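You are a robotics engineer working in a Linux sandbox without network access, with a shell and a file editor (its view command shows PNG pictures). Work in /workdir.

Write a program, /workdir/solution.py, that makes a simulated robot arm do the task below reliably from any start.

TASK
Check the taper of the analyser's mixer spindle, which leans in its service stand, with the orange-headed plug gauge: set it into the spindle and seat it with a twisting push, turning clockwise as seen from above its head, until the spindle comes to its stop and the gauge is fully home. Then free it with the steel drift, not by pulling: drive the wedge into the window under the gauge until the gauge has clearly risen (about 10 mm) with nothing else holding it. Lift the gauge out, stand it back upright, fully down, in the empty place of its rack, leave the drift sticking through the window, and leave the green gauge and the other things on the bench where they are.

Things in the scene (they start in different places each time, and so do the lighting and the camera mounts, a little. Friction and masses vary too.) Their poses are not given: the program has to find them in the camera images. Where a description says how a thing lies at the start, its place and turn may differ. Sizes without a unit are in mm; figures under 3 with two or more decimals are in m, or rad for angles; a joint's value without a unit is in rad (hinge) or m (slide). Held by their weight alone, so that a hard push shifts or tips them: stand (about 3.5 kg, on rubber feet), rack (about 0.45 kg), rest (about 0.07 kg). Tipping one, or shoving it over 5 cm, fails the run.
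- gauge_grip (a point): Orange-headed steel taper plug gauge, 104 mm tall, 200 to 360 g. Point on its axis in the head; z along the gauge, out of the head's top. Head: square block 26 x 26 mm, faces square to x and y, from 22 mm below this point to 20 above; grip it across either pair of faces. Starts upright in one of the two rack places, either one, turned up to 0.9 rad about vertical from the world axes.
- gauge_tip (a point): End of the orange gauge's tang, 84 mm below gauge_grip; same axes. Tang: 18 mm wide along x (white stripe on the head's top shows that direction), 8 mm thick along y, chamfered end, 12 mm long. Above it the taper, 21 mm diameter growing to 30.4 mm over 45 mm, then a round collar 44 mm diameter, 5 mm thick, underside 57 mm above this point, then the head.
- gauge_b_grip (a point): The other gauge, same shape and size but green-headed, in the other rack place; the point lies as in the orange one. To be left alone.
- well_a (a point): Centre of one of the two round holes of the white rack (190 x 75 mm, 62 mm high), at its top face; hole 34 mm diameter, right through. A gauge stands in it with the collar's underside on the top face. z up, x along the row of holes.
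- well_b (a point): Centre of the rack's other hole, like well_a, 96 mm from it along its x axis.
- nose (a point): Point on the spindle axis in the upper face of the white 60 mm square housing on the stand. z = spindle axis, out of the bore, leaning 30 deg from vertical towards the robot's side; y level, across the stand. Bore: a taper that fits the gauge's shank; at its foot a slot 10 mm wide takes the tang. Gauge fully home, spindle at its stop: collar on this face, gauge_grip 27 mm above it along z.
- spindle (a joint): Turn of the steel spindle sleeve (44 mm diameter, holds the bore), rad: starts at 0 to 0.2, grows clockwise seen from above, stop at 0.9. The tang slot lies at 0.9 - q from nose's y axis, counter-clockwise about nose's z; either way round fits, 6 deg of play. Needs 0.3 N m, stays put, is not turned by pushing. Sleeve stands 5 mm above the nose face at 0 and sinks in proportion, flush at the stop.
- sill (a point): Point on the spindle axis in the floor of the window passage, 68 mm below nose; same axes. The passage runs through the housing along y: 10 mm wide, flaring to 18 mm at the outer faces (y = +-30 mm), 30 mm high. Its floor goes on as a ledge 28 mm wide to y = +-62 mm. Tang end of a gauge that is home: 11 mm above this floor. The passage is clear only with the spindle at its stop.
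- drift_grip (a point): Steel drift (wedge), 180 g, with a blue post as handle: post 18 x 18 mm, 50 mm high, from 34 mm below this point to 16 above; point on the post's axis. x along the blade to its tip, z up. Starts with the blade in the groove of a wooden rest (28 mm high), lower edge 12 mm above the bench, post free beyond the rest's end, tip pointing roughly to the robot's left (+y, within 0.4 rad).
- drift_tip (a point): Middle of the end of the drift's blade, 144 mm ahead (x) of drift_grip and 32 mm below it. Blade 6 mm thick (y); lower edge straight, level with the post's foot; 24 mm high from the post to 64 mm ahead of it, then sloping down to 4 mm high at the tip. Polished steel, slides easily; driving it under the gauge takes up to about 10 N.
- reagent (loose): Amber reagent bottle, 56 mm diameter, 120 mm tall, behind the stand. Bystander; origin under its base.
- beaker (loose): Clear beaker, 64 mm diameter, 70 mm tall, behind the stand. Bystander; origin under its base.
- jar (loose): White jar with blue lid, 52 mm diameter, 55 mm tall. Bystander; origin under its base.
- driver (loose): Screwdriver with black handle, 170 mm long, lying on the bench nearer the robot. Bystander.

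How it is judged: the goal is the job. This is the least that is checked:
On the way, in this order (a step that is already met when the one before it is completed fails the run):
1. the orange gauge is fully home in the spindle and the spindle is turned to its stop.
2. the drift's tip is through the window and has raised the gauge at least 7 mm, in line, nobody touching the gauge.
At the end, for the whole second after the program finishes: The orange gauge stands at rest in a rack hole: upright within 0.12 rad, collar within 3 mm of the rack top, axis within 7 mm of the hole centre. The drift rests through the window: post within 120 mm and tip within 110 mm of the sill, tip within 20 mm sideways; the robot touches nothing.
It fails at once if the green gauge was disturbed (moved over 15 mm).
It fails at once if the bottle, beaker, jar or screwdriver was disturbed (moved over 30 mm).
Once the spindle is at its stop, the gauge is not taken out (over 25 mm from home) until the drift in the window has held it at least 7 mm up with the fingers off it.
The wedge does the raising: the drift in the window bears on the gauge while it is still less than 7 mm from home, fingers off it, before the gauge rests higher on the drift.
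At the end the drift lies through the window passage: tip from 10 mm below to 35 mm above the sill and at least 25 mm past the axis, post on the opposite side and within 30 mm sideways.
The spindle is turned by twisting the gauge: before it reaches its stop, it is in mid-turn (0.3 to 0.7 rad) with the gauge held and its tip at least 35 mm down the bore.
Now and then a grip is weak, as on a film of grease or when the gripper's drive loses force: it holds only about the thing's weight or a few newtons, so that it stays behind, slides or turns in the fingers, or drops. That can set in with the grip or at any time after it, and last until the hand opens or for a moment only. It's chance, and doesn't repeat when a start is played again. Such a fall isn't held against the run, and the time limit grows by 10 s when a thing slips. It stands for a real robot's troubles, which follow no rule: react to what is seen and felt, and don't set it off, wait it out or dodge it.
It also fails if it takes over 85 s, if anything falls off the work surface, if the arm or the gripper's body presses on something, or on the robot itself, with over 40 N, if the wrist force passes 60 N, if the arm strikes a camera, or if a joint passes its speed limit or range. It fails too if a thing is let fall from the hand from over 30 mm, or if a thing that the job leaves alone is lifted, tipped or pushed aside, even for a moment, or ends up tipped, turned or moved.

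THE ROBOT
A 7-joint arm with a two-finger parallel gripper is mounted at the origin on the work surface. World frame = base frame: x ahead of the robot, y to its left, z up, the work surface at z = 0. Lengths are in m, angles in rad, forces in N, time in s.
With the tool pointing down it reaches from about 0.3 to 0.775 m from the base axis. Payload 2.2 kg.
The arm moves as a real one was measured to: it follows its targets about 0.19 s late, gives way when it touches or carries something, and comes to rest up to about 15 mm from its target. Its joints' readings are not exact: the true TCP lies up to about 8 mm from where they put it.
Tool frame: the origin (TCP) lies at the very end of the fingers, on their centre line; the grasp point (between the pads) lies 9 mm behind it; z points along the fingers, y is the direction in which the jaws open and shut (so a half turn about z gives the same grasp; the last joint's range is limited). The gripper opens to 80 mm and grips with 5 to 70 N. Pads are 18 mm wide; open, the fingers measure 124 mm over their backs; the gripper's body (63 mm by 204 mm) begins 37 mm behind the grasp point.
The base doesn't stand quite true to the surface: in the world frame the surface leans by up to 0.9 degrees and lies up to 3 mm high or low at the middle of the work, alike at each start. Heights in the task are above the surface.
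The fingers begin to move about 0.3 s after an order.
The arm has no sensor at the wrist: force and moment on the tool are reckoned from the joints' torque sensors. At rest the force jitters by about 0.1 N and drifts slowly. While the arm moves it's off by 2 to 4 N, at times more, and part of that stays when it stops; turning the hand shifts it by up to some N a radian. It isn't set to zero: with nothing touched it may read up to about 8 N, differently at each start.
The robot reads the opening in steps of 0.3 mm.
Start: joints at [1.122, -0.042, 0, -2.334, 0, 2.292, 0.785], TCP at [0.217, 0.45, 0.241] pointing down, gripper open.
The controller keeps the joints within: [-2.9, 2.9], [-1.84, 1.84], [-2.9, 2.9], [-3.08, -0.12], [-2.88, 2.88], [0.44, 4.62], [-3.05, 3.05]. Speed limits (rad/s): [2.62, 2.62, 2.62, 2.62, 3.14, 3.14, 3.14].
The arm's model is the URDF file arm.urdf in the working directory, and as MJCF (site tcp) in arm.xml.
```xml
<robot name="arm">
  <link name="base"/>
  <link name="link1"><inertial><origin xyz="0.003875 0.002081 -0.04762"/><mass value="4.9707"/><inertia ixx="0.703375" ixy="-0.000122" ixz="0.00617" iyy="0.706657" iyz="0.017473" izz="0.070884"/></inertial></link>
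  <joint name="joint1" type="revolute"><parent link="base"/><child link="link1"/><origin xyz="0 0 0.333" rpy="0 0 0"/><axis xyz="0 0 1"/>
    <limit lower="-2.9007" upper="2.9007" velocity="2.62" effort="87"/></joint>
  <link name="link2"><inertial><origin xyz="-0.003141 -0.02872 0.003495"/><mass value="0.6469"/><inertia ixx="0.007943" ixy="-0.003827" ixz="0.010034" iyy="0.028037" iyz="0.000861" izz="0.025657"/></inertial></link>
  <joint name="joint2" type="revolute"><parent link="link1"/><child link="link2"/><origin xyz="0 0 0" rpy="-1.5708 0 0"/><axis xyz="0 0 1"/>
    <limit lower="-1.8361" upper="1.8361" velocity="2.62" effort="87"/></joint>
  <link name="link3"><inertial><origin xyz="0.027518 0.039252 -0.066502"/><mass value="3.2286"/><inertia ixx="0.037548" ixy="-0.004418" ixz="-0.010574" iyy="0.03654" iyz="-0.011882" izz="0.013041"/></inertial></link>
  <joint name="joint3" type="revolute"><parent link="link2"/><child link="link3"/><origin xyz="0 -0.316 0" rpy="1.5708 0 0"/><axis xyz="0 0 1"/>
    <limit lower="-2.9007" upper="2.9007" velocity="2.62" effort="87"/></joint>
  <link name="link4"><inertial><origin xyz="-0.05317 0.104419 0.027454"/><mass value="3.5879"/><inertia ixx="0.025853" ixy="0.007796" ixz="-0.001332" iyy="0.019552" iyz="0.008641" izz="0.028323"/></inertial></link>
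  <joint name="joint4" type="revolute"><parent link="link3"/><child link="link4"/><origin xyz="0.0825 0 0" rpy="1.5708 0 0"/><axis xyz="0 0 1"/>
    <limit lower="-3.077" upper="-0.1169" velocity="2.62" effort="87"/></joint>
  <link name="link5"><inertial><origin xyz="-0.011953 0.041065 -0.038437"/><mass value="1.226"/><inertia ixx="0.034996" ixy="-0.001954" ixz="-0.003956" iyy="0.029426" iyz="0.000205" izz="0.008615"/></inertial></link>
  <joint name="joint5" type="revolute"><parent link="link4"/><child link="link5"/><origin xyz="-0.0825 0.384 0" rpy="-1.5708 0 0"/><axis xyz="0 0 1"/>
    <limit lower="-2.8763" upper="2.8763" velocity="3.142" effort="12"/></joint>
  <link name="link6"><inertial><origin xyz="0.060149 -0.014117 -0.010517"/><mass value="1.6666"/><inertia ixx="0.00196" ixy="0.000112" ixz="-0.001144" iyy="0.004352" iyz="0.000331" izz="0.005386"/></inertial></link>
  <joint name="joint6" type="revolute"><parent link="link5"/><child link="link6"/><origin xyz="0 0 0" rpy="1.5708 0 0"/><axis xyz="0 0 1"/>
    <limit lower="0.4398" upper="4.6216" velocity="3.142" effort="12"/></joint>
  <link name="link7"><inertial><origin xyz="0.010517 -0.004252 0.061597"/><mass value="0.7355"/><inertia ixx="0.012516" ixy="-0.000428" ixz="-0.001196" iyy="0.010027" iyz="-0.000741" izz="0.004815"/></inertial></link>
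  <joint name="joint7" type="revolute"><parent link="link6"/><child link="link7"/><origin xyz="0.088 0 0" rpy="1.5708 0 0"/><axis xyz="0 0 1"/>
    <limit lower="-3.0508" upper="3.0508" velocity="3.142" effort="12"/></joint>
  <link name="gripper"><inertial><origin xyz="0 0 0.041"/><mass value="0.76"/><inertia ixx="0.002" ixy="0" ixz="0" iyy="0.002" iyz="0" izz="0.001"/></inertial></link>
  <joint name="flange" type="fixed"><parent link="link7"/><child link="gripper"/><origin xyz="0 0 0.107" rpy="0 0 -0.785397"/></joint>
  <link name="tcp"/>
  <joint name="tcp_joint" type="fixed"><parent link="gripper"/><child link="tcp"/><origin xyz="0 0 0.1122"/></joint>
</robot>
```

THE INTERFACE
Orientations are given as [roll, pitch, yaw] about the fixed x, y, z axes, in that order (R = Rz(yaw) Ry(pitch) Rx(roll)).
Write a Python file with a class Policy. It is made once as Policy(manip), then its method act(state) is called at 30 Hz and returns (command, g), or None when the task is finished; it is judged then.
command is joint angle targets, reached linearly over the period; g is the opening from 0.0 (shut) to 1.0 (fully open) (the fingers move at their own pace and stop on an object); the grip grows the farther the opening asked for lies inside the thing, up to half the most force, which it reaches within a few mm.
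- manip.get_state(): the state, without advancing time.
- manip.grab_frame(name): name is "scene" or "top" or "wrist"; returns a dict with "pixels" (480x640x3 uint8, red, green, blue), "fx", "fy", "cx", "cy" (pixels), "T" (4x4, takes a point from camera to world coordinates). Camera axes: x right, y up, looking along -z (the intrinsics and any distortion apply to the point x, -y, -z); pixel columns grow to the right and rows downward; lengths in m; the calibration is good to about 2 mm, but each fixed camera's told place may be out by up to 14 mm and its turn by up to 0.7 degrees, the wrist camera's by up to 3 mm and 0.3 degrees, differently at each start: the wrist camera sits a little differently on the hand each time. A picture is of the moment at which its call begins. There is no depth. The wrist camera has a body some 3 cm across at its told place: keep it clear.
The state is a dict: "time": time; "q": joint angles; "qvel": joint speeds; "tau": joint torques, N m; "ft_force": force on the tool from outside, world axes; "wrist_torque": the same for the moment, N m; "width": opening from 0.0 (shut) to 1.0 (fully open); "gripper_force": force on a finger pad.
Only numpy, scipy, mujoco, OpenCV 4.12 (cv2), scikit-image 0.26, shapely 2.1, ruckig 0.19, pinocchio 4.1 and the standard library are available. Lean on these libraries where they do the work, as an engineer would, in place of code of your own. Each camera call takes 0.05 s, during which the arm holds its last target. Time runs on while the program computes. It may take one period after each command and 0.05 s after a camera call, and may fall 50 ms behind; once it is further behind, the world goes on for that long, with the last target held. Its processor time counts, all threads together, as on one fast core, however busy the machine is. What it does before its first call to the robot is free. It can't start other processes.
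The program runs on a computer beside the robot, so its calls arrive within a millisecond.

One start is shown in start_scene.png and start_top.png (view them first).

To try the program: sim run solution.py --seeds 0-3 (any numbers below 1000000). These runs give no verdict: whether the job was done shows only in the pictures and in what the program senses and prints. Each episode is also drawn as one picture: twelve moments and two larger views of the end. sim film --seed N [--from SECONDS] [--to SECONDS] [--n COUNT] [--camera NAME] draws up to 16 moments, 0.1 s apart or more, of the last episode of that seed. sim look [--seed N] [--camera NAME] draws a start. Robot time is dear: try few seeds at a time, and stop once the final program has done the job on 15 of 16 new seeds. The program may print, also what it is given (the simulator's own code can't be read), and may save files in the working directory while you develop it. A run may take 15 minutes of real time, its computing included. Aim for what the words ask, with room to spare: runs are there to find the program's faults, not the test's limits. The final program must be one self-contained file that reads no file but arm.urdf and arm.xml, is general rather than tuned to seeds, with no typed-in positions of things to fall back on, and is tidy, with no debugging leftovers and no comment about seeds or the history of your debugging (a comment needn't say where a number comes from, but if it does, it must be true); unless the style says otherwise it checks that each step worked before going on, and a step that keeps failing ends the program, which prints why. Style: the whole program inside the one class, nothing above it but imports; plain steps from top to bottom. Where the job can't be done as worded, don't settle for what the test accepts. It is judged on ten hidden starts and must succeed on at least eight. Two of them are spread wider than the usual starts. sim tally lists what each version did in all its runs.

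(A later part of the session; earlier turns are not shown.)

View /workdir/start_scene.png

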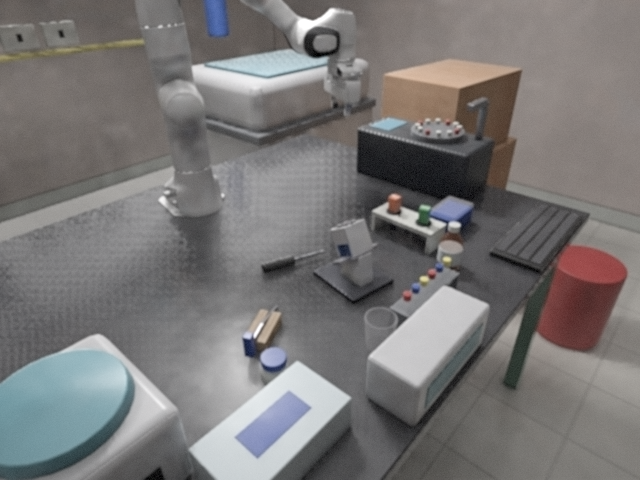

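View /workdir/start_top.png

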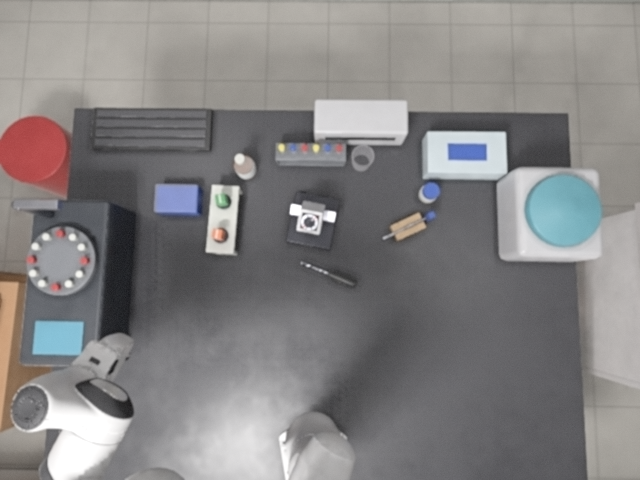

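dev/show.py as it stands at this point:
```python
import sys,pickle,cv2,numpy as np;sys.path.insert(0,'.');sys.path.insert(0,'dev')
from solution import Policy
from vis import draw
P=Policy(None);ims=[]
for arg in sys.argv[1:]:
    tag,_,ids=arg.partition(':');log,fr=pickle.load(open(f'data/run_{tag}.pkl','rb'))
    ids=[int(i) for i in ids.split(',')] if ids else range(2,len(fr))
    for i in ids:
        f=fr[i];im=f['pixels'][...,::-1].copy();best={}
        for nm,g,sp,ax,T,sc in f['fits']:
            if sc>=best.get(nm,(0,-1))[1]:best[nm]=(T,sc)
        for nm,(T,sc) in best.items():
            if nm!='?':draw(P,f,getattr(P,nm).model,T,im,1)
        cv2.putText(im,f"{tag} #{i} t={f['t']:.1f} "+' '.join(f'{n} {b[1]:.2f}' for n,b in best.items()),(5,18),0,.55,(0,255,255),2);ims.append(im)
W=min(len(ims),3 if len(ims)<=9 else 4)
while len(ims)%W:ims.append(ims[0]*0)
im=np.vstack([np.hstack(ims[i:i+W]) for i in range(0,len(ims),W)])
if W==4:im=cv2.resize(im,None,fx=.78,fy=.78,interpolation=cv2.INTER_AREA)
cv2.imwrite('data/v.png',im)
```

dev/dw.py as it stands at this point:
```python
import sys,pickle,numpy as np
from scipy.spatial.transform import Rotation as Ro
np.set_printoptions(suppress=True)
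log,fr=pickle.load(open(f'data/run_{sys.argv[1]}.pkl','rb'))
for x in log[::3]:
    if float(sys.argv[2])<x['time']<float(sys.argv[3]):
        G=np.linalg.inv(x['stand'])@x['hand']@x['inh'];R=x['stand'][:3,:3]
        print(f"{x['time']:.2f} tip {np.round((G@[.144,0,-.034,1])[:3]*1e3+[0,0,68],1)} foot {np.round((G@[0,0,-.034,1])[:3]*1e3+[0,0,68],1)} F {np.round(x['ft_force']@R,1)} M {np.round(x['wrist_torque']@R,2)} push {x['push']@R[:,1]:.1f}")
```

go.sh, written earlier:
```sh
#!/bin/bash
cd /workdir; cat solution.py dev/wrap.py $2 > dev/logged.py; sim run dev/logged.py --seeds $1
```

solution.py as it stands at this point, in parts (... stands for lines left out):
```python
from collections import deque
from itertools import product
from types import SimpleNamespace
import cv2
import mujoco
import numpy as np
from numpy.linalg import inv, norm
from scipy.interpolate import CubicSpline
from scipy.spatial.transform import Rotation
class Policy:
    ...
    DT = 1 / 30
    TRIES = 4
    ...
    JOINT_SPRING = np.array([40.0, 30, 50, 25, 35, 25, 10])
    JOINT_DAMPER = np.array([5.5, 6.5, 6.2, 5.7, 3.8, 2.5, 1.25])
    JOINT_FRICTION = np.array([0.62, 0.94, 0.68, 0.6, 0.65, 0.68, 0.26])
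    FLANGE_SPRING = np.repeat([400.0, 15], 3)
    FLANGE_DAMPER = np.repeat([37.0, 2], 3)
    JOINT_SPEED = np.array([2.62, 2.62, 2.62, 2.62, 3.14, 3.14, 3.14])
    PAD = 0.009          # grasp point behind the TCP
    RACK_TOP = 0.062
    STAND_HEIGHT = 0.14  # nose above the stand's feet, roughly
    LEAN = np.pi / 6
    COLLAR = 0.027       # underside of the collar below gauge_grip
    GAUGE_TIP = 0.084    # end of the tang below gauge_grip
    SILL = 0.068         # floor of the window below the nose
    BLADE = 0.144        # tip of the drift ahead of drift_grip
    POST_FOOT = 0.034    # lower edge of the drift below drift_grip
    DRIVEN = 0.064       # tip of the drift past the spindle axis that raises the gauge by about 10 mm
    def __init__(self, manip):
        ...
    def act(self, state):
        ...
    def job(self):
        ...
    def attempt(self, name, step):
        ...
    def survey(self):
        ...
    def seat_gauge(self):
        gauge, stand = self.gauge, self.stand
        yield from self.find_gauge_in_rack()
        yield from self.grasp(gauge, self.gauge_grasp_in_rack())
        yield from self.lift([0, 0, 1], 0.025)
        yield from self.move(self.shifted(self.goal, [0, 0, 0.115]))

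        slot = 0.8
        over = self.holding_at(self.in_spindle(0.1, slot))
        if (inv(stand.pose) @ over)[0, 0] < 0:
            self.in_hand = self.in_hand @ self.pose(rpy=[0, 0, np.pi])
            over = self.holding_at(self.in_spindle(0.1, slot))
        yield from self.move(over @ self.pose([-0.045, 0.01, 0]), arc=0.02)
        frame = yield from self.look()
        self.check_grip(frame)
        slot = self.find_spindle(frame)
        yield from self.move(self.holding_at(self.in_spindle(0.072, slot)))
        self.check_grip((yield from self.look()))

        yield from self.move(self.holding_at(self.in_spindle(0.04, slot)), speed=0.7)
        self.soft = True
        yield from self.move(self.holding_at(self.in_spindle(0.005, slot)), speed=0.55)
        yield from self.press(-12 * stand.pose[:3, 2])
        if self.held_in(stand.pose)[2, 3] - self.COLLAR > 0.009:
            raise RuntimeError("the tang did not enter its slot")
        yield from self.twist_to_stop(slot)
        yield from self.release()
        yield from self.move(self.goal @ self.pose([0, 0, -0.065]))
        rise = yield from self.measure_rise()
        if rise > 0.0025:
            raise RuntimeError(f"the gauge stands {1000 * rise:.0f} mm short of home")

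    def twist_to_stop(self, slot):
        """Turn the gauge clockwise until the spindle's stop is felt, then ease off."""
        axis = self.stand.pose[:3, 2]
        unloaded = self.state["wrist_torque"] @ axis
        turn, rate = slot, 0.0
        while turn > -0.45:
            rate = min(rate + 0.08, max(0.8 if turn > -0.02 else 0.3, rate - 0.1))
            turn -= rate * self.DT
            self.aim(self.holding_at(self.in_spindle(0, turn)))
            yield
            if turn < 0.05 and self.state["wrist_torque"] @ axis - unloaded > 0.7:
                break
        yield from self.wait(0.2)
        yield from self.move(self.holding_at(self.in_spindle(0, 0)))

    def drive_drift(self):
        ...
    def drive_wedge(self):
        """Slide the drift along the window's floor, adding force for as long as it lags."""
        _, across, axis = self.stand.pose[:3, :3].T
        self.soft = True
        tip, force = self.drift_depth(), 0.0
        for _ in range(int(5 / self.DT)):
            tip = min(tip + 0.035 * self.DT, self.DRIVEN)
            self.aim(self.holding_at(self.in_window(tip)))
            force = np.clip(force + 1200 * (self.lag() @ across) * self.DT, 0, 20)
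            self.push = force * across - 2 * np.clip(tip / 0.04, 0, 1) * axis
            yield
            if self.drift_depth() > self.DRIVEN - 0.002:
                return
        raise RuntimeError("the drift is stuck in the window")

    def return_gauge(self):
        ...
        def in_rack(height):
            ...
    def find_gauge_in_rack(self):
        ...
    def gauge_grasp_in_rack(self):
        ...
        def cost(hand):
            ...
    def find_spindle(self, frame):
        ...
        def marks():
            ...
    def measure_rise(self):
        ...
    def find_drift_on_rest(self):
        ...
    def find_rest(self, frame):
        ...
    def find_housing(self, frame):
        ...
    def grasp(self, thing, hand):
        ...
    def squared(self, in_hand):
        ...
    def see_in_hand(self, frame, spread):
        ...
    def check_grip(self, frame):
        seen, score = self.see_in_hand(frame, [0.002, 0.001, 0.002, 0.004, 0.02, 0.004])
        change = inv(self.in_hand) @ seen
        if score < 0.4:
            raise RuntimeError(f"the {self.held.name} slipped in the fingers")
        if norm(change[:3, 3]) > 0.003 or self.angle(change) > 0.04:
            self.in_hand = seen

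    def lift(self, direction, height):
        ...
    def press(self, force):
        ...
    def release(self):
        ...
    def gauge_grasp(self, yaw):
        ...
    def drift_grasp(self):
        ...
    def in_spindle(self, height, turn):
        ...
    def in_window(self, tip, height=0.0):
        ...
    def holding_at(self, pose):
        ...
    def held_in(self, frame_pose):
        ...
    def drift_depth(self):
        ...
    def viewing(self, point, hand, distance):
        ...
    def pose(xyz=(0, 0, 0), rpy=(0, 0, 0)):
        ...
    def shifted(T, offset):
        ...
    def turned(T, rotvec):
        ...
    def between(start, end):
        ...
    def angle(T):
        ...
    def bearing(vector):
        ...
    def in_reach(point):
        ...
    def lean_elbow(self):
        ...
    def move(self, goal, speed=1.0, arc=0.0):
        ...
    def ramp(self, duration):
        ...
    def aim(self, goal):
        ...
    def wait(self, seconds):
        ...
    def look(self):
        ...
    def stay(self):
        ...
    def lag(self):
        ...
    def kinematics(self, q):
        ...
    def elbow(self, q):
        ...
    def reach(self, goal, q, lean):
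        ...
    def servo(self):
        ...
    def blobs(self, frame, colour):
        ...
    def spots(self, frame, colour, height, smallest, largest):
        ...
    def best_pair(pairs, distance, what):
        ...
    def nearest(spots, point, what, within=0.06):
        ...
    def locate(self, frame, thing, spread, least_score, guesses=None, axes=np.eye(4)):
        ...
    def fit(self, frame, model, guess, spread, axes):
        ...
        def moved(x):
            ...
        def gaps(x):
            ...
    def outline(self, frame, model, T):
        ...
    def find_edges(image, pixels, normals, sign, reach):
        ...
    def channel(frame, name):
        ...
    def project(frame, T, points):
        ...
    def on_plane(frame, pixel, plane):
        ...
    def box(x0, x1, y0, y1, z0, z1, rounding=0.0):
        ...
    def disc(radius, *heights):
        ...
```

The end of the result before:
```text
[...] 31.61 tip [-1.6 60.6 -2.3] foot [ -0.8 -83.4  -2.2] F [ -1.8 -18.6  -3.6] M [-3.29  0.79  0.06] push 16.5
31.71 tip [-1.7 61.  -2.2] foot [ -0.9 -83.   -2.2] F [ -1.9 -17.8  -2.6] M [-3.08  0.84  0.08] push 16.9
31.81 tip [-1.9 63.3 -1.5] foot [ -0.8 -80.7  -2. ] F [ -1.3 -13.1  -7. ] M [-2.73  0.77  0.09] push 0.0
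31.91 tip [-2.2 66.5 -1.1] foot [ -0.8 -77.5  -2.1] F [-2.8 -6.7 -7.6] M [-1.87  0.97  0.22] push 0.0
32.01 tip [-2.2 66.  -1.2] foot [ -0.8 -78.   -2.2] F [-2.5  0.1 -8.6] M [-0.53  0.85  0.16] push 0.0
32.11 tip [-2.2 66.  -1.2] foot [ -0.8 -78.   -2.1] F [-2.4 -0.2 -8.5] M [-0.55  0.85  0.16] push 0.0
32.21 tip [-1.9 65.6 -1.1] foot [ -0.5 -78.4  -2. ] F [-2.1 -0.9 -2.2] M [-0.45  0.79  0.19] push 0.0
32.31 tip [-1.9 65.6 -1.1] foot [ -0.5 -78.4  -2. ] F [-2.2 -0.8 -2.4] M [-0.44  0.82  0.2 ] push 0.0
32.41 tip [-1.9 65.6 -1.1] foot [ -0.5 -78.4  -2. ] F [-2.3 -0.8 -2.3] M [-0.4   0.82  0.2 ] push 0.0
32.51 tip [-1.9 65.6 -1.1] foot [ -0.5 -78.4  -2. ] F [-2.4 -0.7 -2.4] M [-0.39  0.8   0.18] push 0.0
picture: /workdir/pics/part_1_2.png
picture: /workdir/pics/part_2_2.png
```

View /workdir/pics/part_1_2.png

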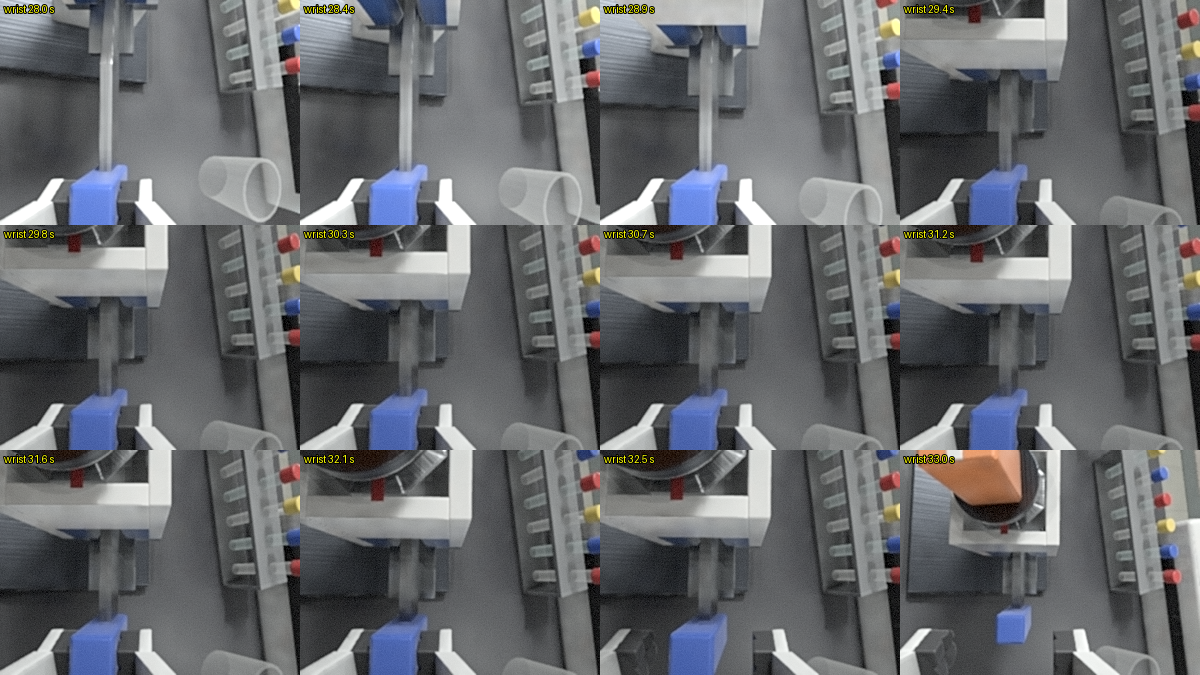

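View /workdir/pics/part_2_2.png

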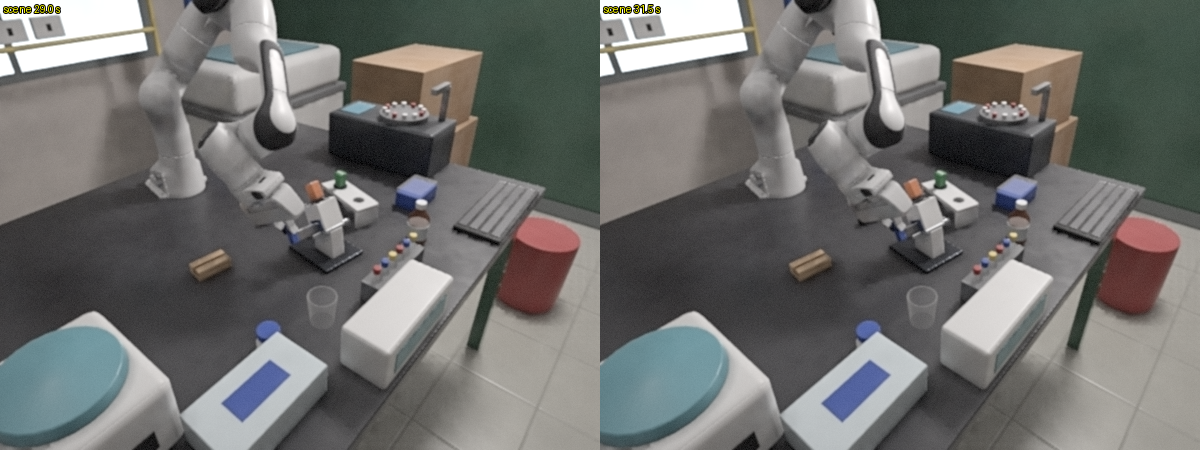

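```bash
cd /workdir; python3 - <<'E'
s=open('solution.py').read()
s=s.replace("self.aim(self.holding_at(self.in_spindle(0, turn)))","self.aim(self.holding_at(self.in_spindle(self.SLEEVE * turn, turn)))")
s=s.replace("self.in_spindle(0.005, slot)), speed=0.55","self.in_spindle(self.SLEEVE * slot, slot)), speed=0.55")
s=s.replace("    SILL =","    SLEEVE = 0.005 / 0.9  # height of the sleeve above the nose face per radian short of its stop\n    SILL =")
s=s.replace("yield from self.move(self.holding_at(self.in_spindle(0, 0)))","yield from self.move(self.holding_at(self.in_spindle(-0.002, 0)))")
s=s.replace("self.aim(self.holding_at(self.in_window(tip)))","self.aim(self.holding_at(self.in_window(tip, np.interp(tip, [-0.015, 0.015], [0.002, 0]))))")
open('solution.py','w').write(s)
E
dev/go.sh 3-6 | grep -v "   hand"
```

```text
seed 3: ran (44.53 s, 0.07 s of it while the program computed)
  peaks (forces smoothed over 0.04 s; joint_speed as a share of its limit): {'wrist_N': 11.84, 'joint_speed': 0.62}
  printed:
    2.8 #2 gauge [542.  252.7  87.3] [  0.3   0.1 151.7] sc 0.94
    3.8 #3 gauge [541.5 253.8  89.5] [  0.4   0.2 151.5] sc 0.85
    8.5 #6 stand [585.1  55.9 144.2] [ -1.3 -30.3  -8.1] sc 0.93
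    15.9 #8 stand [586.   56.6 144.1] [ -1.3 -30.3  -8. ] sc 0.87
    15.9 #8 gauge [572.6  58.9 168. ] [-31.2   2.   80.8] sc 0.92
       RISE [ 0.7 -0.7  0.5] [-1.  -0.9 -0. ]
    18.7 #9 stand [584.4  53.5 142.1] [ -1.7 -30.2  -8. ] sc 0.93
    21.3 #10 drift [ 526.9 -274.9   50.5] [-0.   0.5 99.8] sc 0.92
    22.3 #11 drift [ 526.7 -274.3   49.9] [-0.1  0.5 99.7] sc 0.86
    33.5 #15 stand [584.9  60.  145.3] [ -1.1 -30.4  -9. ] sc 0.58
    33.5 #15 gauge [565.2  64.3 174.8] [-33.1   2.   83.6] sc 0.93
       RISE [-1.1  0.8  8.7] [ 0.6 -2.7  3.2]
    34.2 #16 gauge [565.5  63.7 173.4] [-33.1   2.   84. ] sc 0.9
    38.5 #19 rack [542.  252.2  64.7] [ -0.4  -0.4 -15.8] sc 0.98
    43.2 #21 gauge [541.3 251.4  89.9] [-0.4  0.8 90. ] sc 0.91
    Done: gauge seated, freed with the drift and back in its rack.
    saved 047f
seed 4: ran (27.66 s, 0.09 s of it while the program computed)
  peaks (forces smoothed over 0.04 s; joint_speed as a share of its limit): {'wrist_N': 7.8, 'joint_speed': 0.62}
  printed:
    2.7 #2 gauge [452.1 246.7  83.2] [ -0.1  -0.1 -15.7] sc 0.92
    3.6 #3 gauge [451.1 247.5  85.5] [ -0.2  -0.2 -15.7] sc 0.82
    8.5 #6 stand [617.4  38.2 141.4] [ -1.7 -30.2  -8.4] sc 0.91
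    16.2 #8 stand [618.4  38.6 141.2] [ -1.9 -30.3  -8.2] sc 0.82
    16.2 #8 gauge [604.8  41.5 164.1] [-30.2   3.4  84.7] sc 0.89
       RISE [-0.5  0.3 -0.3] [ 0.4 -0.1  4.2]
    19.0 #9 stand [616.5  36.9 139.7] [ -2.  -30.2  -8.2] sc 0.77
    22.9 #10 drift [ 558.8 -349.    46.8] [  0.1   0.1 119. ] sc 0.91
    23.8 #11 drift [ 557.7 -347.9   46.6] [  0.1   0.3 118.8] sc 0.88
    Stopped: the drift slipped in the fingers
    saved 0118
seed 5: ran (30.21 s, 0.06 s of it while the program computed)
  peaks (forces smoothed over 0.04 s; joint_speed as a share of its limit): {'wrist_N': 9.32, 'joint_speed': 0.62}
  printed:
    2.9 #2 gauge [504.1 364.1  83.2] [  0.    0.2 144.2] sc 0.93
    4.1 #3 gauge [503.8 364.6  85.1] [ -0.    0.5 143.7] sc 0.86
    9.1 #6 stand [610.6  58.7 143.2] [ -1.5 -30.2  -4. ] sc 0.99
    16.9 #8 stand [610.9  57.4 142.7] [ -1.7 -30.4  -3.9] sc 0.91
    16.9 #8 gauge [597.6  58.8 164.6] [-30.9   1.6  84.7] sc 0.89
       RISE [-0.3 -0.5 -1.4] [-0.4 -0.5 -0.5]
    19.6 #9 stand [608.2  58.  141. ] [ -1.7 -30.1  -3.9] sc 0.93
    22.9 #10 drift [ 607.3 -309.9   47.7] [-0.1  0.1 85.6] sc 0.94
    23.9 #11 drift [ 606.4 -308.5   46.3] [-0.3  0.4 85.5] sc 0.92
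    Stopped: the drift slipped in the fingers
    saved e6f7
seed 6: ran (32.87 s, 0.06 s of it while the program computed)
  peaks (forces smoothed over 0.04 s; joint_speed as a share of its limit): {'wrist_N': 18.84, 'joint_speed': 0.62}
  printed:
    2.8 #2 gauge [537.2 327.5  87.7] [-0.4 -0.  -5.2] sc 0.93
    3.8 #3 gauge [536.8 328.   89.2] [-0.4 -0.2 -5. ] sc 0.85
    8.7 #6 stand [608.7  63.8 145.1] [ -1.6 -30.2  -4.9] sc 0.92
    15.8 #8 stand [608.7  64.2 144.8] [ -1.7 -30.2  -4.7] sc 0.84
    15.8 #8 gauge [595.   66.3 167.4] [-30.1   0.3  83.9] sc 0.92
       RISE [-0.6  0.5 -0.5] [ 0.7  0.1 -1. ]
    18.6 #9 stand [607.9  61.2 143.5] [ -1.9 -30.1  -4.7] sc 0.77
    20.3 #10 drift [ 416. -221.   50.] [ 0.   0.1 86.4] sc 0.87
    21.2 #11 drift [ 415.6 -219.6   49.7] [-0.2  0.3 86.4] sc 0.8
    Stopped: the drift is stuck in the window
    saved 291d
seed 3 drawn, picture: /workdir/pics/film_12_3.png
seed 4 drawn, picture: /workdir/pics/film_12_4.png
seed 5 drawn, picture: /workdir/pics/film_12_5.png
seed 6 drawn, picture: /workdir/pics/film_12_6.png
4 run
```

```bash
cd /workdir; python3 dev/show.py 0118:12,13 e6f7:12,13,14 291d:9,12,13,14; cp data/v.png data/w.png; python3 dev/dw.py 291d 25 33 | cut -c1-120 | awk 'NR%2'; python3 dev/dw.py 047f 28 31.5 | cut -c1-120; python3 - <<'E'
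import pickle,numpy as np
for t in('0118','e6f7','291d','047f'):
    log,fr=pickle.load(open(f'data/run_{t}.pkl','rb'))
    print(t,[(round(x['time'],2),round(x['gripper_force'],1)) for x in log if x['g']==0 and 0<x['gripper_force']<34][:30])
E
```

View /workdir/data/w.png

```text
25.06 tip [ -0.9 -75.2  20.1] foot [  -1.  -219.2   20. ] F [-2.7  2.8  1.6] M [-0.34  0.78  0.72] push 0.0
25.26 tip [ -0.5 -66.7  16.4] foot [  -0.4 -210.7   16.2] F [-2.3  1.9  2.5] M [-0.41  0.65  0.74] push 0.0
25.46 tip [ -1.2 -44.    5.8] foot [  -0.7 -188.     5.8] F [-1.8  4.7  0.3] M [-0.1   0.71  0.8 ] push 0.0
25.66 tip [  0.6 -45.5   7.7] foot [   0.4 -189.5    9.1] F [-2.   3.7  0.4] M [-0.01  0.9   0.92] push 0.0
25.91 tip [  0.5 -44.4   7.9] foot [   0.5 -188.4    9.1] F [-1.8  3.1  0.4] M [-0.18  0.83  0.83] push 0.0
26.11 tip [  0.9 -36.7   6.9] foot [   0.9 -180.7    7.5] F [-2.5  2.3  0.7] M [-0.3   0.87  0.74] push 0.0
26.31 tip [  0.3 -23.    3.7] foot [   0.6 -167.     4. ] F [-3.1  1.7  1. ] M [-0.54  0.99  0.81] push 0.0
26.51 tip [ -0.2 -15.5   2.4] foot [   0.1 -159.5    2.3] F [-2.9  2.7  0.8] M [-0.37  0.92  0.78] push 0.0
26.71 tip [ -0.1 -14.2   2.3] foot [   0.2 -158.2    2.2] F [-2.3  1.3  1.2] M [-0.52  0.78  0.81] push 0.1
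26.91 tip [-0.1 -6.2  1.8] foot [   0.3 -150.2    1.7] F [-3.   2.7  1.8] M [-0.36  0.85  0.82] push 0.3
27.11 tip [-0.   1.4  1.3] foot [   0.5 -142.6    1.1] F [-2.9  1.4  1.4] M [-0.51  0.93  0.66] push 0.2
27.31 tip [0.1 8.1 0.9] foot [   0.6 -135.9    0.6] F [-1.9  1.8  2.4] M [-0.33  0.68  0.81] push 0.2
27.51 tip [ 0.1 14.8  0.5] foot [   0.6 -129.2    0.1] F [-2.5  2.   1.9] M [-0.15  0.88  0.86] push 0.2
27.71 tip [ 0.1 21.6  0.6] foot [   0.6 -122.4    0.1] F [-3.2  1.5  2.3] M [-0.26  0.98  0.8 ] push 0.3
27.91 tip [ 0.2 24.3 -0.4] foot [   0.4 -119.7    0.2] F [-3.5 -0.8  4. ] M [-0.43  1.    0.79] push 1.0
28.11 tip [ 0.3 30.1 -0. ] foot [   0.5 -113.9    0.2] F [-3.4 -1.3  3.6] M [-0.61  0.96  0.74] push 2.4
28.31 tip [ 0.3 41.3  0.3] foot [   0.6 -102.7   -0.1] F [-2.   0.4  3.6] M [-0.35  0.77  0.86] push 3.3
28.51 tip [ 0.4 51.4  0.7] foot [  0.8 -92.6  -0.1] F [-2.2  0.3  1.9] M [-0.34  1.04  0.8 ] push 3.2
28.71 tip [ 0.6 56.7  0.1] foot [  1.  -87.3  -0. ] F [-3.6 -3.6  2.5] M [-0.96  1.26  0.72] push 3.0
28.91 tip [ 0.8 57.1 -0.5] foot [  0.9 -86.9   0.1] F [-3.9 -5.8  2.8] M [-1.2   1.27  0.71] push 4.0
29.11 tip [ 0.6 57.2 -0.6] foot [  0.7 -86.8  -0. ] F [-3.  -5.1  3.5] M [-1.05  1.1   0.57] push 5.6
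29.31 tip [ 0.5 57.5 -0.5] foot [  0.7 -86.5   0. ] F [-3.1 -6.5  3.4] M [-1.31  1.1   0.54] push 7.2
29.51 tip [ 0.4 58.1 -0.4] foot [  0.7 -85.9   0. ] F [-2.6 -7.7  2.9] M [-1.64  0.98  0.49] push 8.7
29.71 tip [ 0.3 58.5 -0.4] foot [  0.6 -85.5   0. ] F [-1.8 -9.2  2.5] M [-1.9   0.88  0.46] push 10.0
29.91 tip [ 0.1 58.9 -0.3] foot [  0.6 -85.1   0. ] F [-1.8 -9.8  2.8] M [-2.13  0.79  0.42] push 11.3
30.11 tip [ 0.  59.2 -0.3] foot [  0.5 -84.8  -0. ] F [ -1.6 -10.7   2.9] M [-2.28  0.73  0.43] push 12.4
30.31 tip [-0.  59.6 -0.3] foot [  0.5 -84.4  -0. ] F [ -1.7 -12.1   2.9] M [-2.52  0.75  0.4 ] push 13.5
30.51 tip [-0.1 59.8 -0.3] foot [  0.5 -84.2  -0. ] F [ -1.6 -13.    3.1] M [-2.72  0.72  0.43] push 14.6
30.71 tip [-0.1 59.9 -0.2] foot [  0.5 -84.1  -0. ] F [ -1.4 -11.1   2.6] M [-2.34  0.7   0.44] push 15.5
30.91 tip [-0.1 60.6 -0.1] foot [  0.6 -83.4  -0.1] F [ -1.3 -14.3   3.9] M [-2.95  0.65  0.48] push 16.4
31.11 tip [-0.2 60.7 -0.1] foot [  0.6 -83.3  -0. ] F [ -1.3 -14.9   3.8] M [-3.08  0.65  0.49] push 17.2
31.31 tip [-0.2 60.8 -0.1] foot [  0.6 -83.2  -0. ] F [ -1.4 -15.8   4. ] M [-3.24  0.67  0.47] push 17.9
31.51 tip [-0.2 61.  -0.1] foot [  0.6 -83.   -0. ] F [ -1.5 -16.5   3.6] M [-3.41  0.69  0.46] push 18.7
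28.02 tip [-0.6 -4.8  1.9] foot [   0.1 -148.8    1.7] F [-1.  -2.  -1.4] M [-0.79  1.07  0.54] push 0.3
28.12 tip [-0.6 -0.9  1.6] foot [   0.2 -144.9    1.4] F [-1.8 -1.5 -1.2] M [-0.75  1.11  0.58] push 0.2
28.22 tip [-0.6  2.6  1.4] foot [   0.2 -141.4    1.1] F [-1.2 -1.3 -1. ] M [-0.74  1.08  0.56] push 0.2
28.32 tip [-0.6  6.   1.1] foot [   0.1 -138.     0.8] F [-0.9 -1.5 -2. ] M [-0.8   1.07  0.54] push 0.1
28.42 tip [-0.6  9.3  0.8] foot [   0.1 -134.7    0.5] F [-0.6 -0.8 -1.8] M [-0.77  1.06  0.52] push 0.1
28.52 tip [-0.6 12.7  0.5] foot [   0.1 -131.3    0.2] F [-0.4 -0.6 -1.7] M [-0.77  1.04  0.5 ] push 0.1
28.62 tip [-0.6 15.8  0.1] foot [  -0.  -128.2   -0. ] F [-0.6 -0.5 -2.9] M [-0.93  1.02  0.48] push 0.1
28.72 tip [-0.5 18.4 -0.1] foot [   0.  -125.6    0.1] F [-0.8 -0.8 -2.9] M [-1.09  1.03  0.51] push 0.2
28.82 tip [-0.5 20.7 -0.6] foot [  -0.  -123.3    0. ] F [-0.8 -1.4 -2.9] M [-1.25  1.03  0.5 ] push 0.4
28.92 tip [-0.4 22.7 -0.8] foot [  -0.1 -121.3    0.1] F [-0.9 -2.3 -3.1] M [-1.24  1.05  0.5 ] push 0.8
29.02 tip [-0.4 25.7 -0.8] foot [  -0.1 -118.3    0. ] F [-0.2 -2.5 -2.6] M [-1.24  1.01  0.46] push 1.3
29.12 tip [-0.4 29.7 -0.7] foot [  -0.3 -114.3   -0.1] F [-0.5 -2.1 -2.5] M [-1.2   0.96  0.44] push 1.7
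29.22 tip [-0.4 34.6 -0.5] foot [  -0.4 -109.4   -0.2] F [ 0.  -1.7 -3.4] M [-1.26  0.86  0.35] push 2.1
29.32 tip [-0.6 39.6 -0.4] foot [  -0.7 -104.4   -0.3] F [-0.8 -2.  -2.4] M [-1.25  0.86  0.38] push 2.3
29.42 tip [-1.  44.5 -0.3] foot [ -1.1 -99.5  -0.4] F [ 0.7 -1.8 -2.8] M [-1.25  0.82  0.3 ] push 2.3
29.52 tip [-1.4 48.7 -0.3] foot [ -1.4 -95.3  -0.5] F [ 0.8 -1.7 -3.7] M [-1.3   0.81  0.29] push 2.1
29.62 tip [-1.6 51.1 -0.8] foot [ -1.7 -92.9  -0.6] F [ 1.  -3.3 -4.3] M [-1.68  0.79  0.28] push 2.0
29.72 tip [-1.5 51.5 -1.4] foot [ -1.7 -92.5  -0.7] F [ 1.  -4.4 -3.7] M [-1.63  0.85  0.31] push 2.3
29.82 tip [-1.3 52.1 -1.7] foot [ -1.7 -91.9  -0.8] F [ 0.8 -5.4 -3.5] M [-1.76  0.87  0.34] push 2.8
29.92 tip [-1.3 52.9 -2.1] foot [ -1.9 -91.1  -0.9] F [ 1.3 -7.2 -4. ] M [-2.03  0.83  0.28] push 3.8
30.02 tip [-1.3 53.7 -2.6] foot [ -2.1 -90.3  -1.1] F [ 2.1 -6.7 -4.6] M [-2.    0.69  0.18] push 4.9
30.12 tip [-1.4 53.9 -2.6] foot [ -2.1 -90.1  -1.1] F [ 2.1 -8.  -4.1] M [-2.09  0.68  0.17] push 6.1
30.22 tip [-1.5 54.1 -2.6] foot [ -2.1 -89.9  -1.2] F [ 1.9 -8.6 -4.2] M [-2.22  0.68  0.15] push 7.3
30.32 tip [-1.6 54.6 -2.6] foot [ -2.2 -89.4  -1.3] F [ 2.1 -9.9 -5.1] M [-2.49  0.66  0.12] push 8.4
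30.42 tip [-1.8 55.4 -2.7] foot [ -2.3 -88.6  -1.4] F [  2.  -10.7  -6. ] M [-2.71  0.65  0.12] push 9.4
30.52 tip [-2.2 56.9 -2.7] foot [ -2.4 -87.1  -1.7] F [  0.9 -10.2  -5.8] M [-2.58  0.73  0.21] push 10.3
30.62 tip [-2.8 59.4 -2.5] foot [ -2.6 -84.6  -2. ] F [  0.7 -10.2  -6. ] M [-2.61  0.74  0.23] push 11.0
30.72 tip [-3.3 61.7 -2.3] foot [ -2.7 -82.3  -2. ] F [  0.6 -10.7  -4.3] M [-2.71  0.74  0.24] push 11.3
30.82 tip [-3.5 62.4 -2.1] foot [ -2.8 -81.6  -1.9] F [  0.7 -11.2  -4. ] M [-2.8   0.73  0.23] push 0.0
30.92 tip [-3.2 61.2 -2.4] foot [ -2.7 -82.8  -2. ] F [ 0.7 -0.5 -5. ] M [-0.79  0.78  0.29] push 0.0
31.02 tip [-3.2 61.2 -2.4] foot [ -2.7 -82.8  -2. ] F [ 0.6 -0.6 -4.8] M [-0.81  0.79  0.29] push 0.0
31.12 tip [-3.1 61.3 -2.3] foot [ -2.5 -82.7  -1.9] F [ 1.3 -0.   0.6] M [-0.44  0.63  0.2 ] push 0.0
31.22 tip [-3.1 61.3 -2.2] foot [ -2.5 -82.7  -1.9] F [1.2 0.2 0.5] M [-0.45  0.65  0.21] push 0.0
31.32 tip [-3.1 61.3 -2.2] foot [ -2.5 -82.7  -1.9] F [1.3 0.1 0.4] M [-0.45  0.63  0.21] push 0.0
31.42 tip [-3.1 61.3 -2.2] foot [ -2.5 -82.7  -1.9] F [1.3 0.  0.5] M [-0.46  0.63  0.21] push 0.0
0118 [(14.32, 33.9), (14.36, 33.8), (14.39, 33.7), (14.43, 33.7), (14.46, 33.7), (14.49, 33.7), (14.53, 33.6), (14.56, 33.6), (14.59, 33.6), (14.62, 33.6), (25.12, 0.0)]
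e6f7 [(5.36, 0.4), (25.19, 0.0)]
291d [(5.06, 1.3), (22.52, 0.0)]
047f [(23.6, 0.1), (35.52, 0.2)]
```

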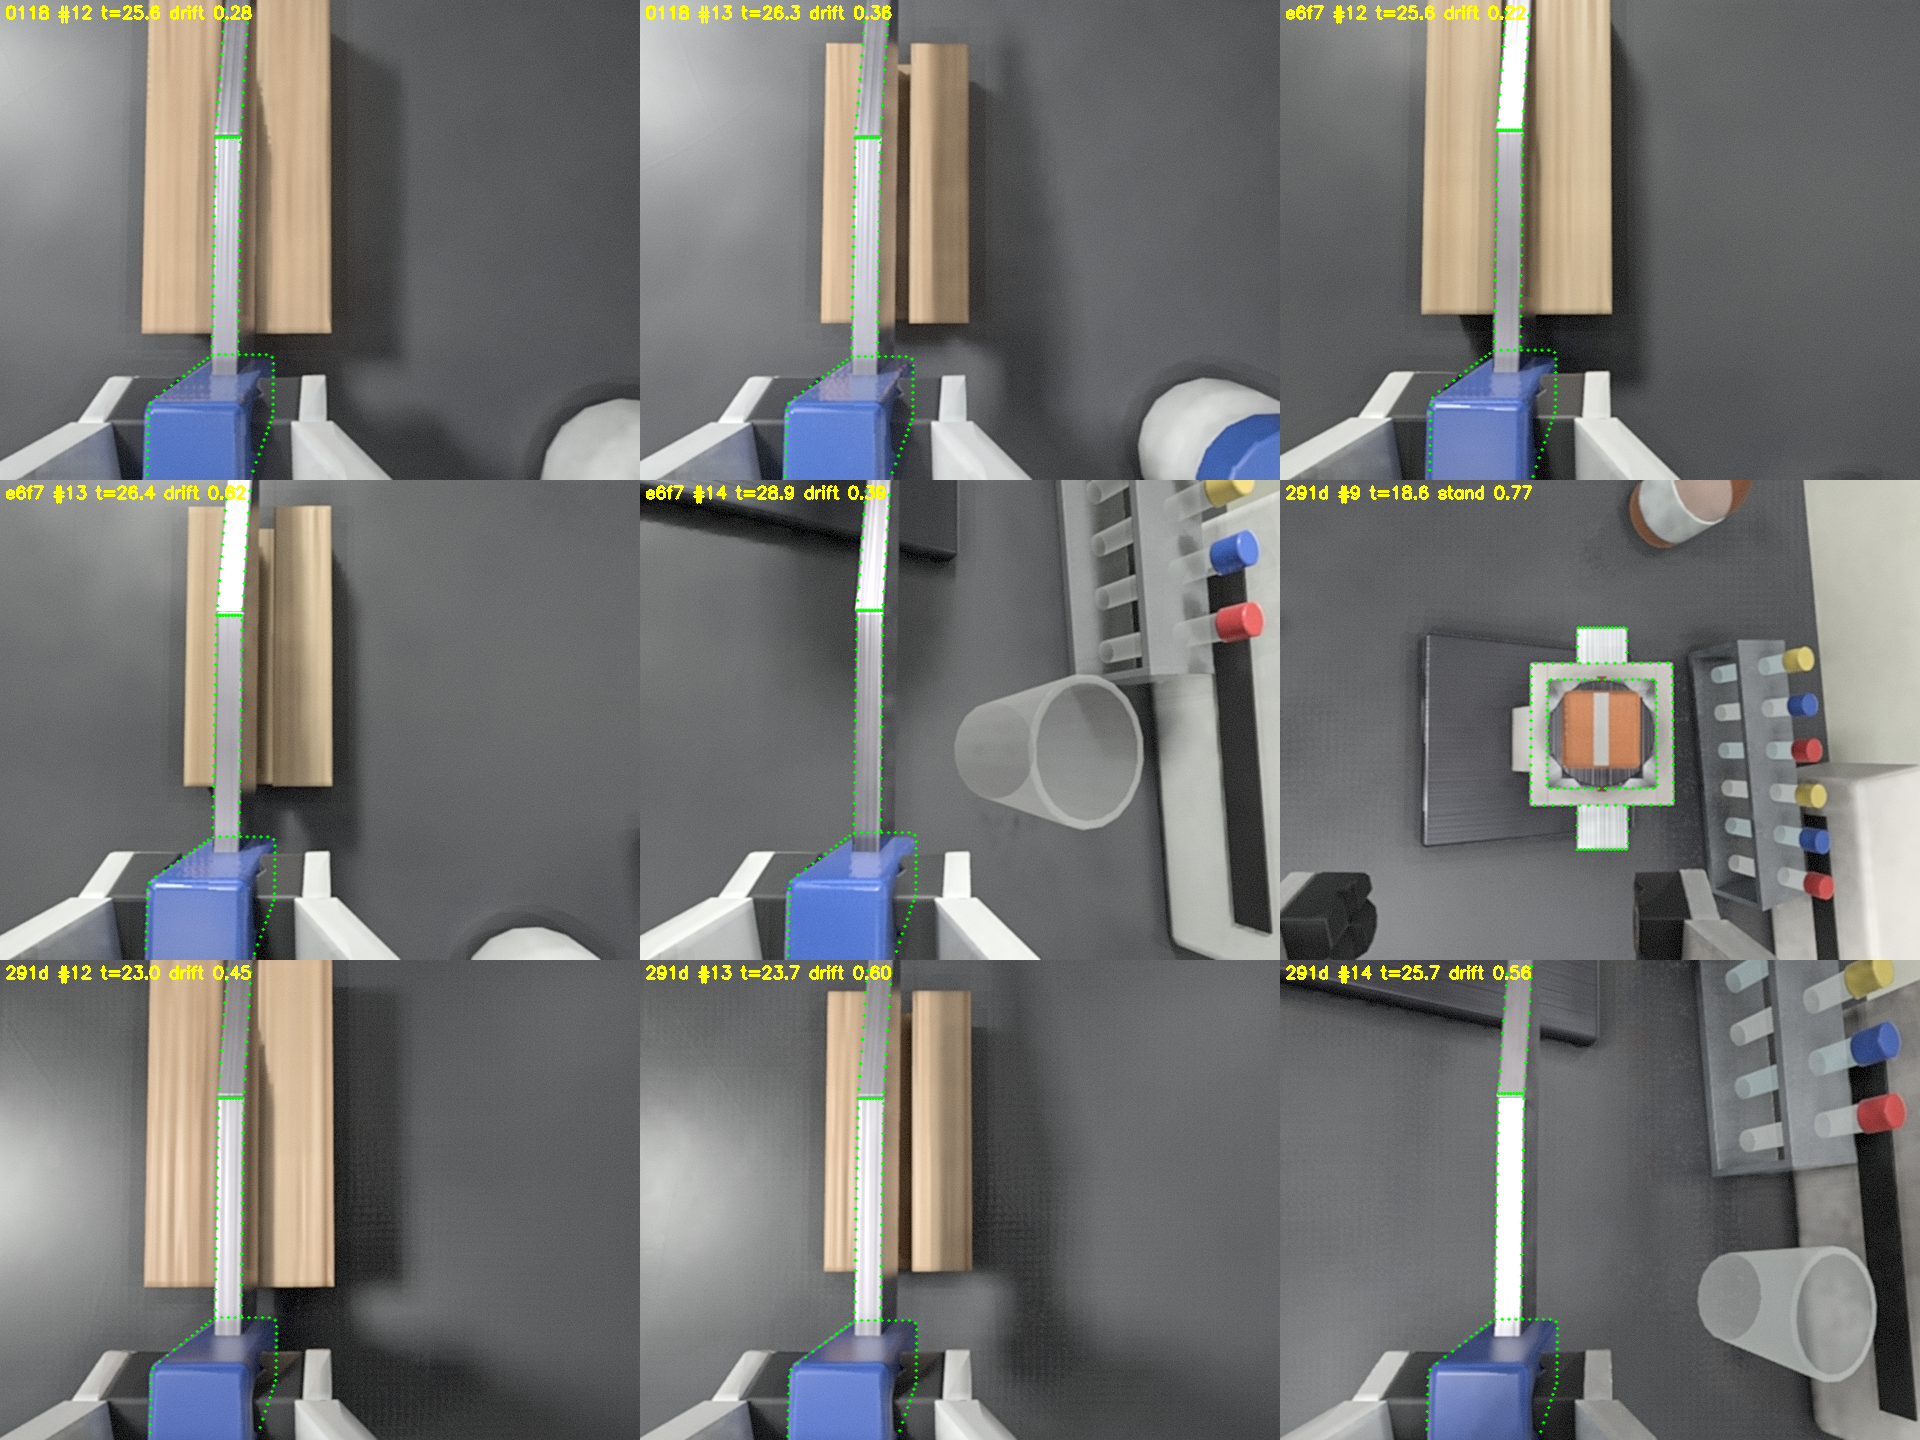

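```bash
cd /workdir; python3 - <<'E'
import pickle,cv2,numpy as np
ims=[]
for t,i,(x,y) in(('4d9c',6,(240,148)),('4d9c',7,(268,250)),('291d',6,(240,148))):
    f=pickle.load(open(f'data/run_{t}.pkl','rb'))[1][i]
    ims.append(cv2.resize((255*(f['pixels'][y-75:y+75,x-75:x+75,::-1]/255.)**.6).astype(np.uint8),None,fx=4,fy=4,interpolation=cv2.INTER_CUBIC))
cv2.imwrite('data/w.png',np.hstack(ims))
s=open('solution.py').read()
s=s.replace("if score < 0.4:","if score < 0.15:")
open('solution.py','w').write(s)
E
cat > dev/exp1.py <<'E'

class Policy(Policy):
    def drive_wedge(s):
        x_,across,axis=s.stand.pose[:3,:3].T
        for side,down,pitch in((0,2,0),(5,2,0),(-5,2,0),(0,-3,0),(0,6,0),(0,2,.03),(0,2,-.03)):
            s.soft=True;tip,force=s.drift_depth(),0.;out=[];F0=s.state['ft_force']
            for i in range(90):
                tip=min(tip+.035/30,.068);k=np.clip((tip-.02)/.02,0,1)
                s.aim(s.holding_at(s.in_window(tip)@s.pose([.12,0,0],[0,k*pitch,0])@s.pose([-.12,0,0])))
                force=np.clip(force+2500*(s.lag()@across)/30,0,17)
                s.push=force*across+k*(side*x_-down*axis)
                yield
                if i%6==0:
                    p=(s.held_in(s.stand.pose)@[.144,0,-.034,1])[:3]*1e3
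                    if p[1]>40:out.append(f"({p[0]:.1f},{p[1]:.0f},{p[2]+68:.1f}):{-(s.state['ft_force']-F0)@across:.0f}")
                if s.drift_depth()>.066:break
            print(side,down,pitch,f"t={s.state['time']:.1f}",' '.join(out))
            s.manip.grab_frame('wrist')
            s.stay();s.soft=True
            yield from s.move(s.holding_at(s.in_window(.015,.001)),speed=.7)
            s.stay();yield from s.move(s.holding_at(s.in_window(.015,.001)))
            s.see_in_hand((yield from s.look()),[.002,.001,.002,.004,.02,.004])
        raise RuntimeError('end of experiment')
E
dev/go.sh 6 dev/exp1.py | tail -20
```

View /workdir/data/w.png

```text
    15.8 #8 stand [608.7  64.2 144.8] [ -1.7 -30.2  -4.7] sc 0.85
    15.8 #8 gauge [594.9  66.3 167.1] [-29.7   0.4  83.9] sc 0.92
       RISE [-1.1  0.5 -0.8] [ 0.7  0.5 -1. ]
    18.6 #9 stand [607.9  61.2 143.4] [ -1.8 -30.1  -4.6] sc 0.77
    20.3 #10 drift [ 416.  -221.    49.9] [ 0.   0.1 86.4] sc 0.89
    21.2 #11 drift [ 415.6 -219.6   49.7] [-0.2  0.3 86.4] sc 0.8
    23.0 #12   hand drift d=[ 1.1 -0.2 -1.7] [-0.2 -0.2  0.2] sc 0.41 w 17.6 f 35
    23.7 #13   hand drift d=[ 0.5  0.1 -1.5] [-0.1 -0.8 -0.1] sc 0.60 w 17.6 f 35
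    25.7 #14   hand drift d=[ 1.6  0.6 -3. ] [-0.  -0.5  0. ] sc 0.58 w 17.6 f 35
    0 2 0 t=29.6 (0.3,51,1.2):2 (0.5,56,0.5):4 (0.6,56,-0.2):5 (0.8,58,-0.8):10 (0.5,58,-0.9):12 (0.2,60,-0.8):16
    30.9 #16   hand drift d=[ 0.3  0.1 -0.6] [ 0.1 -0.1 -0.1] sc 0.55 w 17.6 f 35
    5 2 0 t=33.9 (0.7,44,1.4):5 (0.7,57,1.4):6 (0.9,56,0.4):4 (1.1,57,-0.4):8 (1.0,57,-0.8):9 (0.7,59,-0.7):13 (0.4,61,-0.5):17 (0.4,61,-0.4):20 (0.4,61,-0.4):19 (0.4,61,-0.4):19 (0.4,61,-0.4):19
    35.2 #18   hand drift d=[ 0.3  0.1 -0.5] [ 0.1  0.1 -0.1] sc 0.54 w 17.6 f 35
    -5 2 0 t=38.2 (-4.2,43,0.7):4 (-4.0,53,1.0):5 (-3.8,56,0.2):7 (-3.6,57,-0.3):9 (-3.6,58,-0.8):10 (-3.9,59,-0.7):15 (-4.2,61,-0.5):20 (-4.2,61,-0.5):20 (-4.2,61,-0.5):20 (-4.2,61,-0.4):20 (-4.2,61,-0.5):20
    39.5 #20   hand drift d=[ 0.3  0.1 -0.5] [ 0.1  0.  -0.1] sc 0.56 w 17.6 f 35
    0 -3 0 t=42.6 (0.2,44,1.9):4 (0.3,56,1.8):5 (0.5,56,0.8):4 (0.6,56,0.0):7 (0.7,57,-0.5):8 (0.1,59,-0.4):14 (-0.2,61,-0.2):19 (0.0,62,0.6):15 (-0.7,66,0.9):19 (-0.7,66,0.9):18 (-0.7,66,0.9):19
    Stopped: the hand is blocked
    saved 291d
seed 6 drawn, picture: /workdir/pics/film_13_6.png
1 run
```

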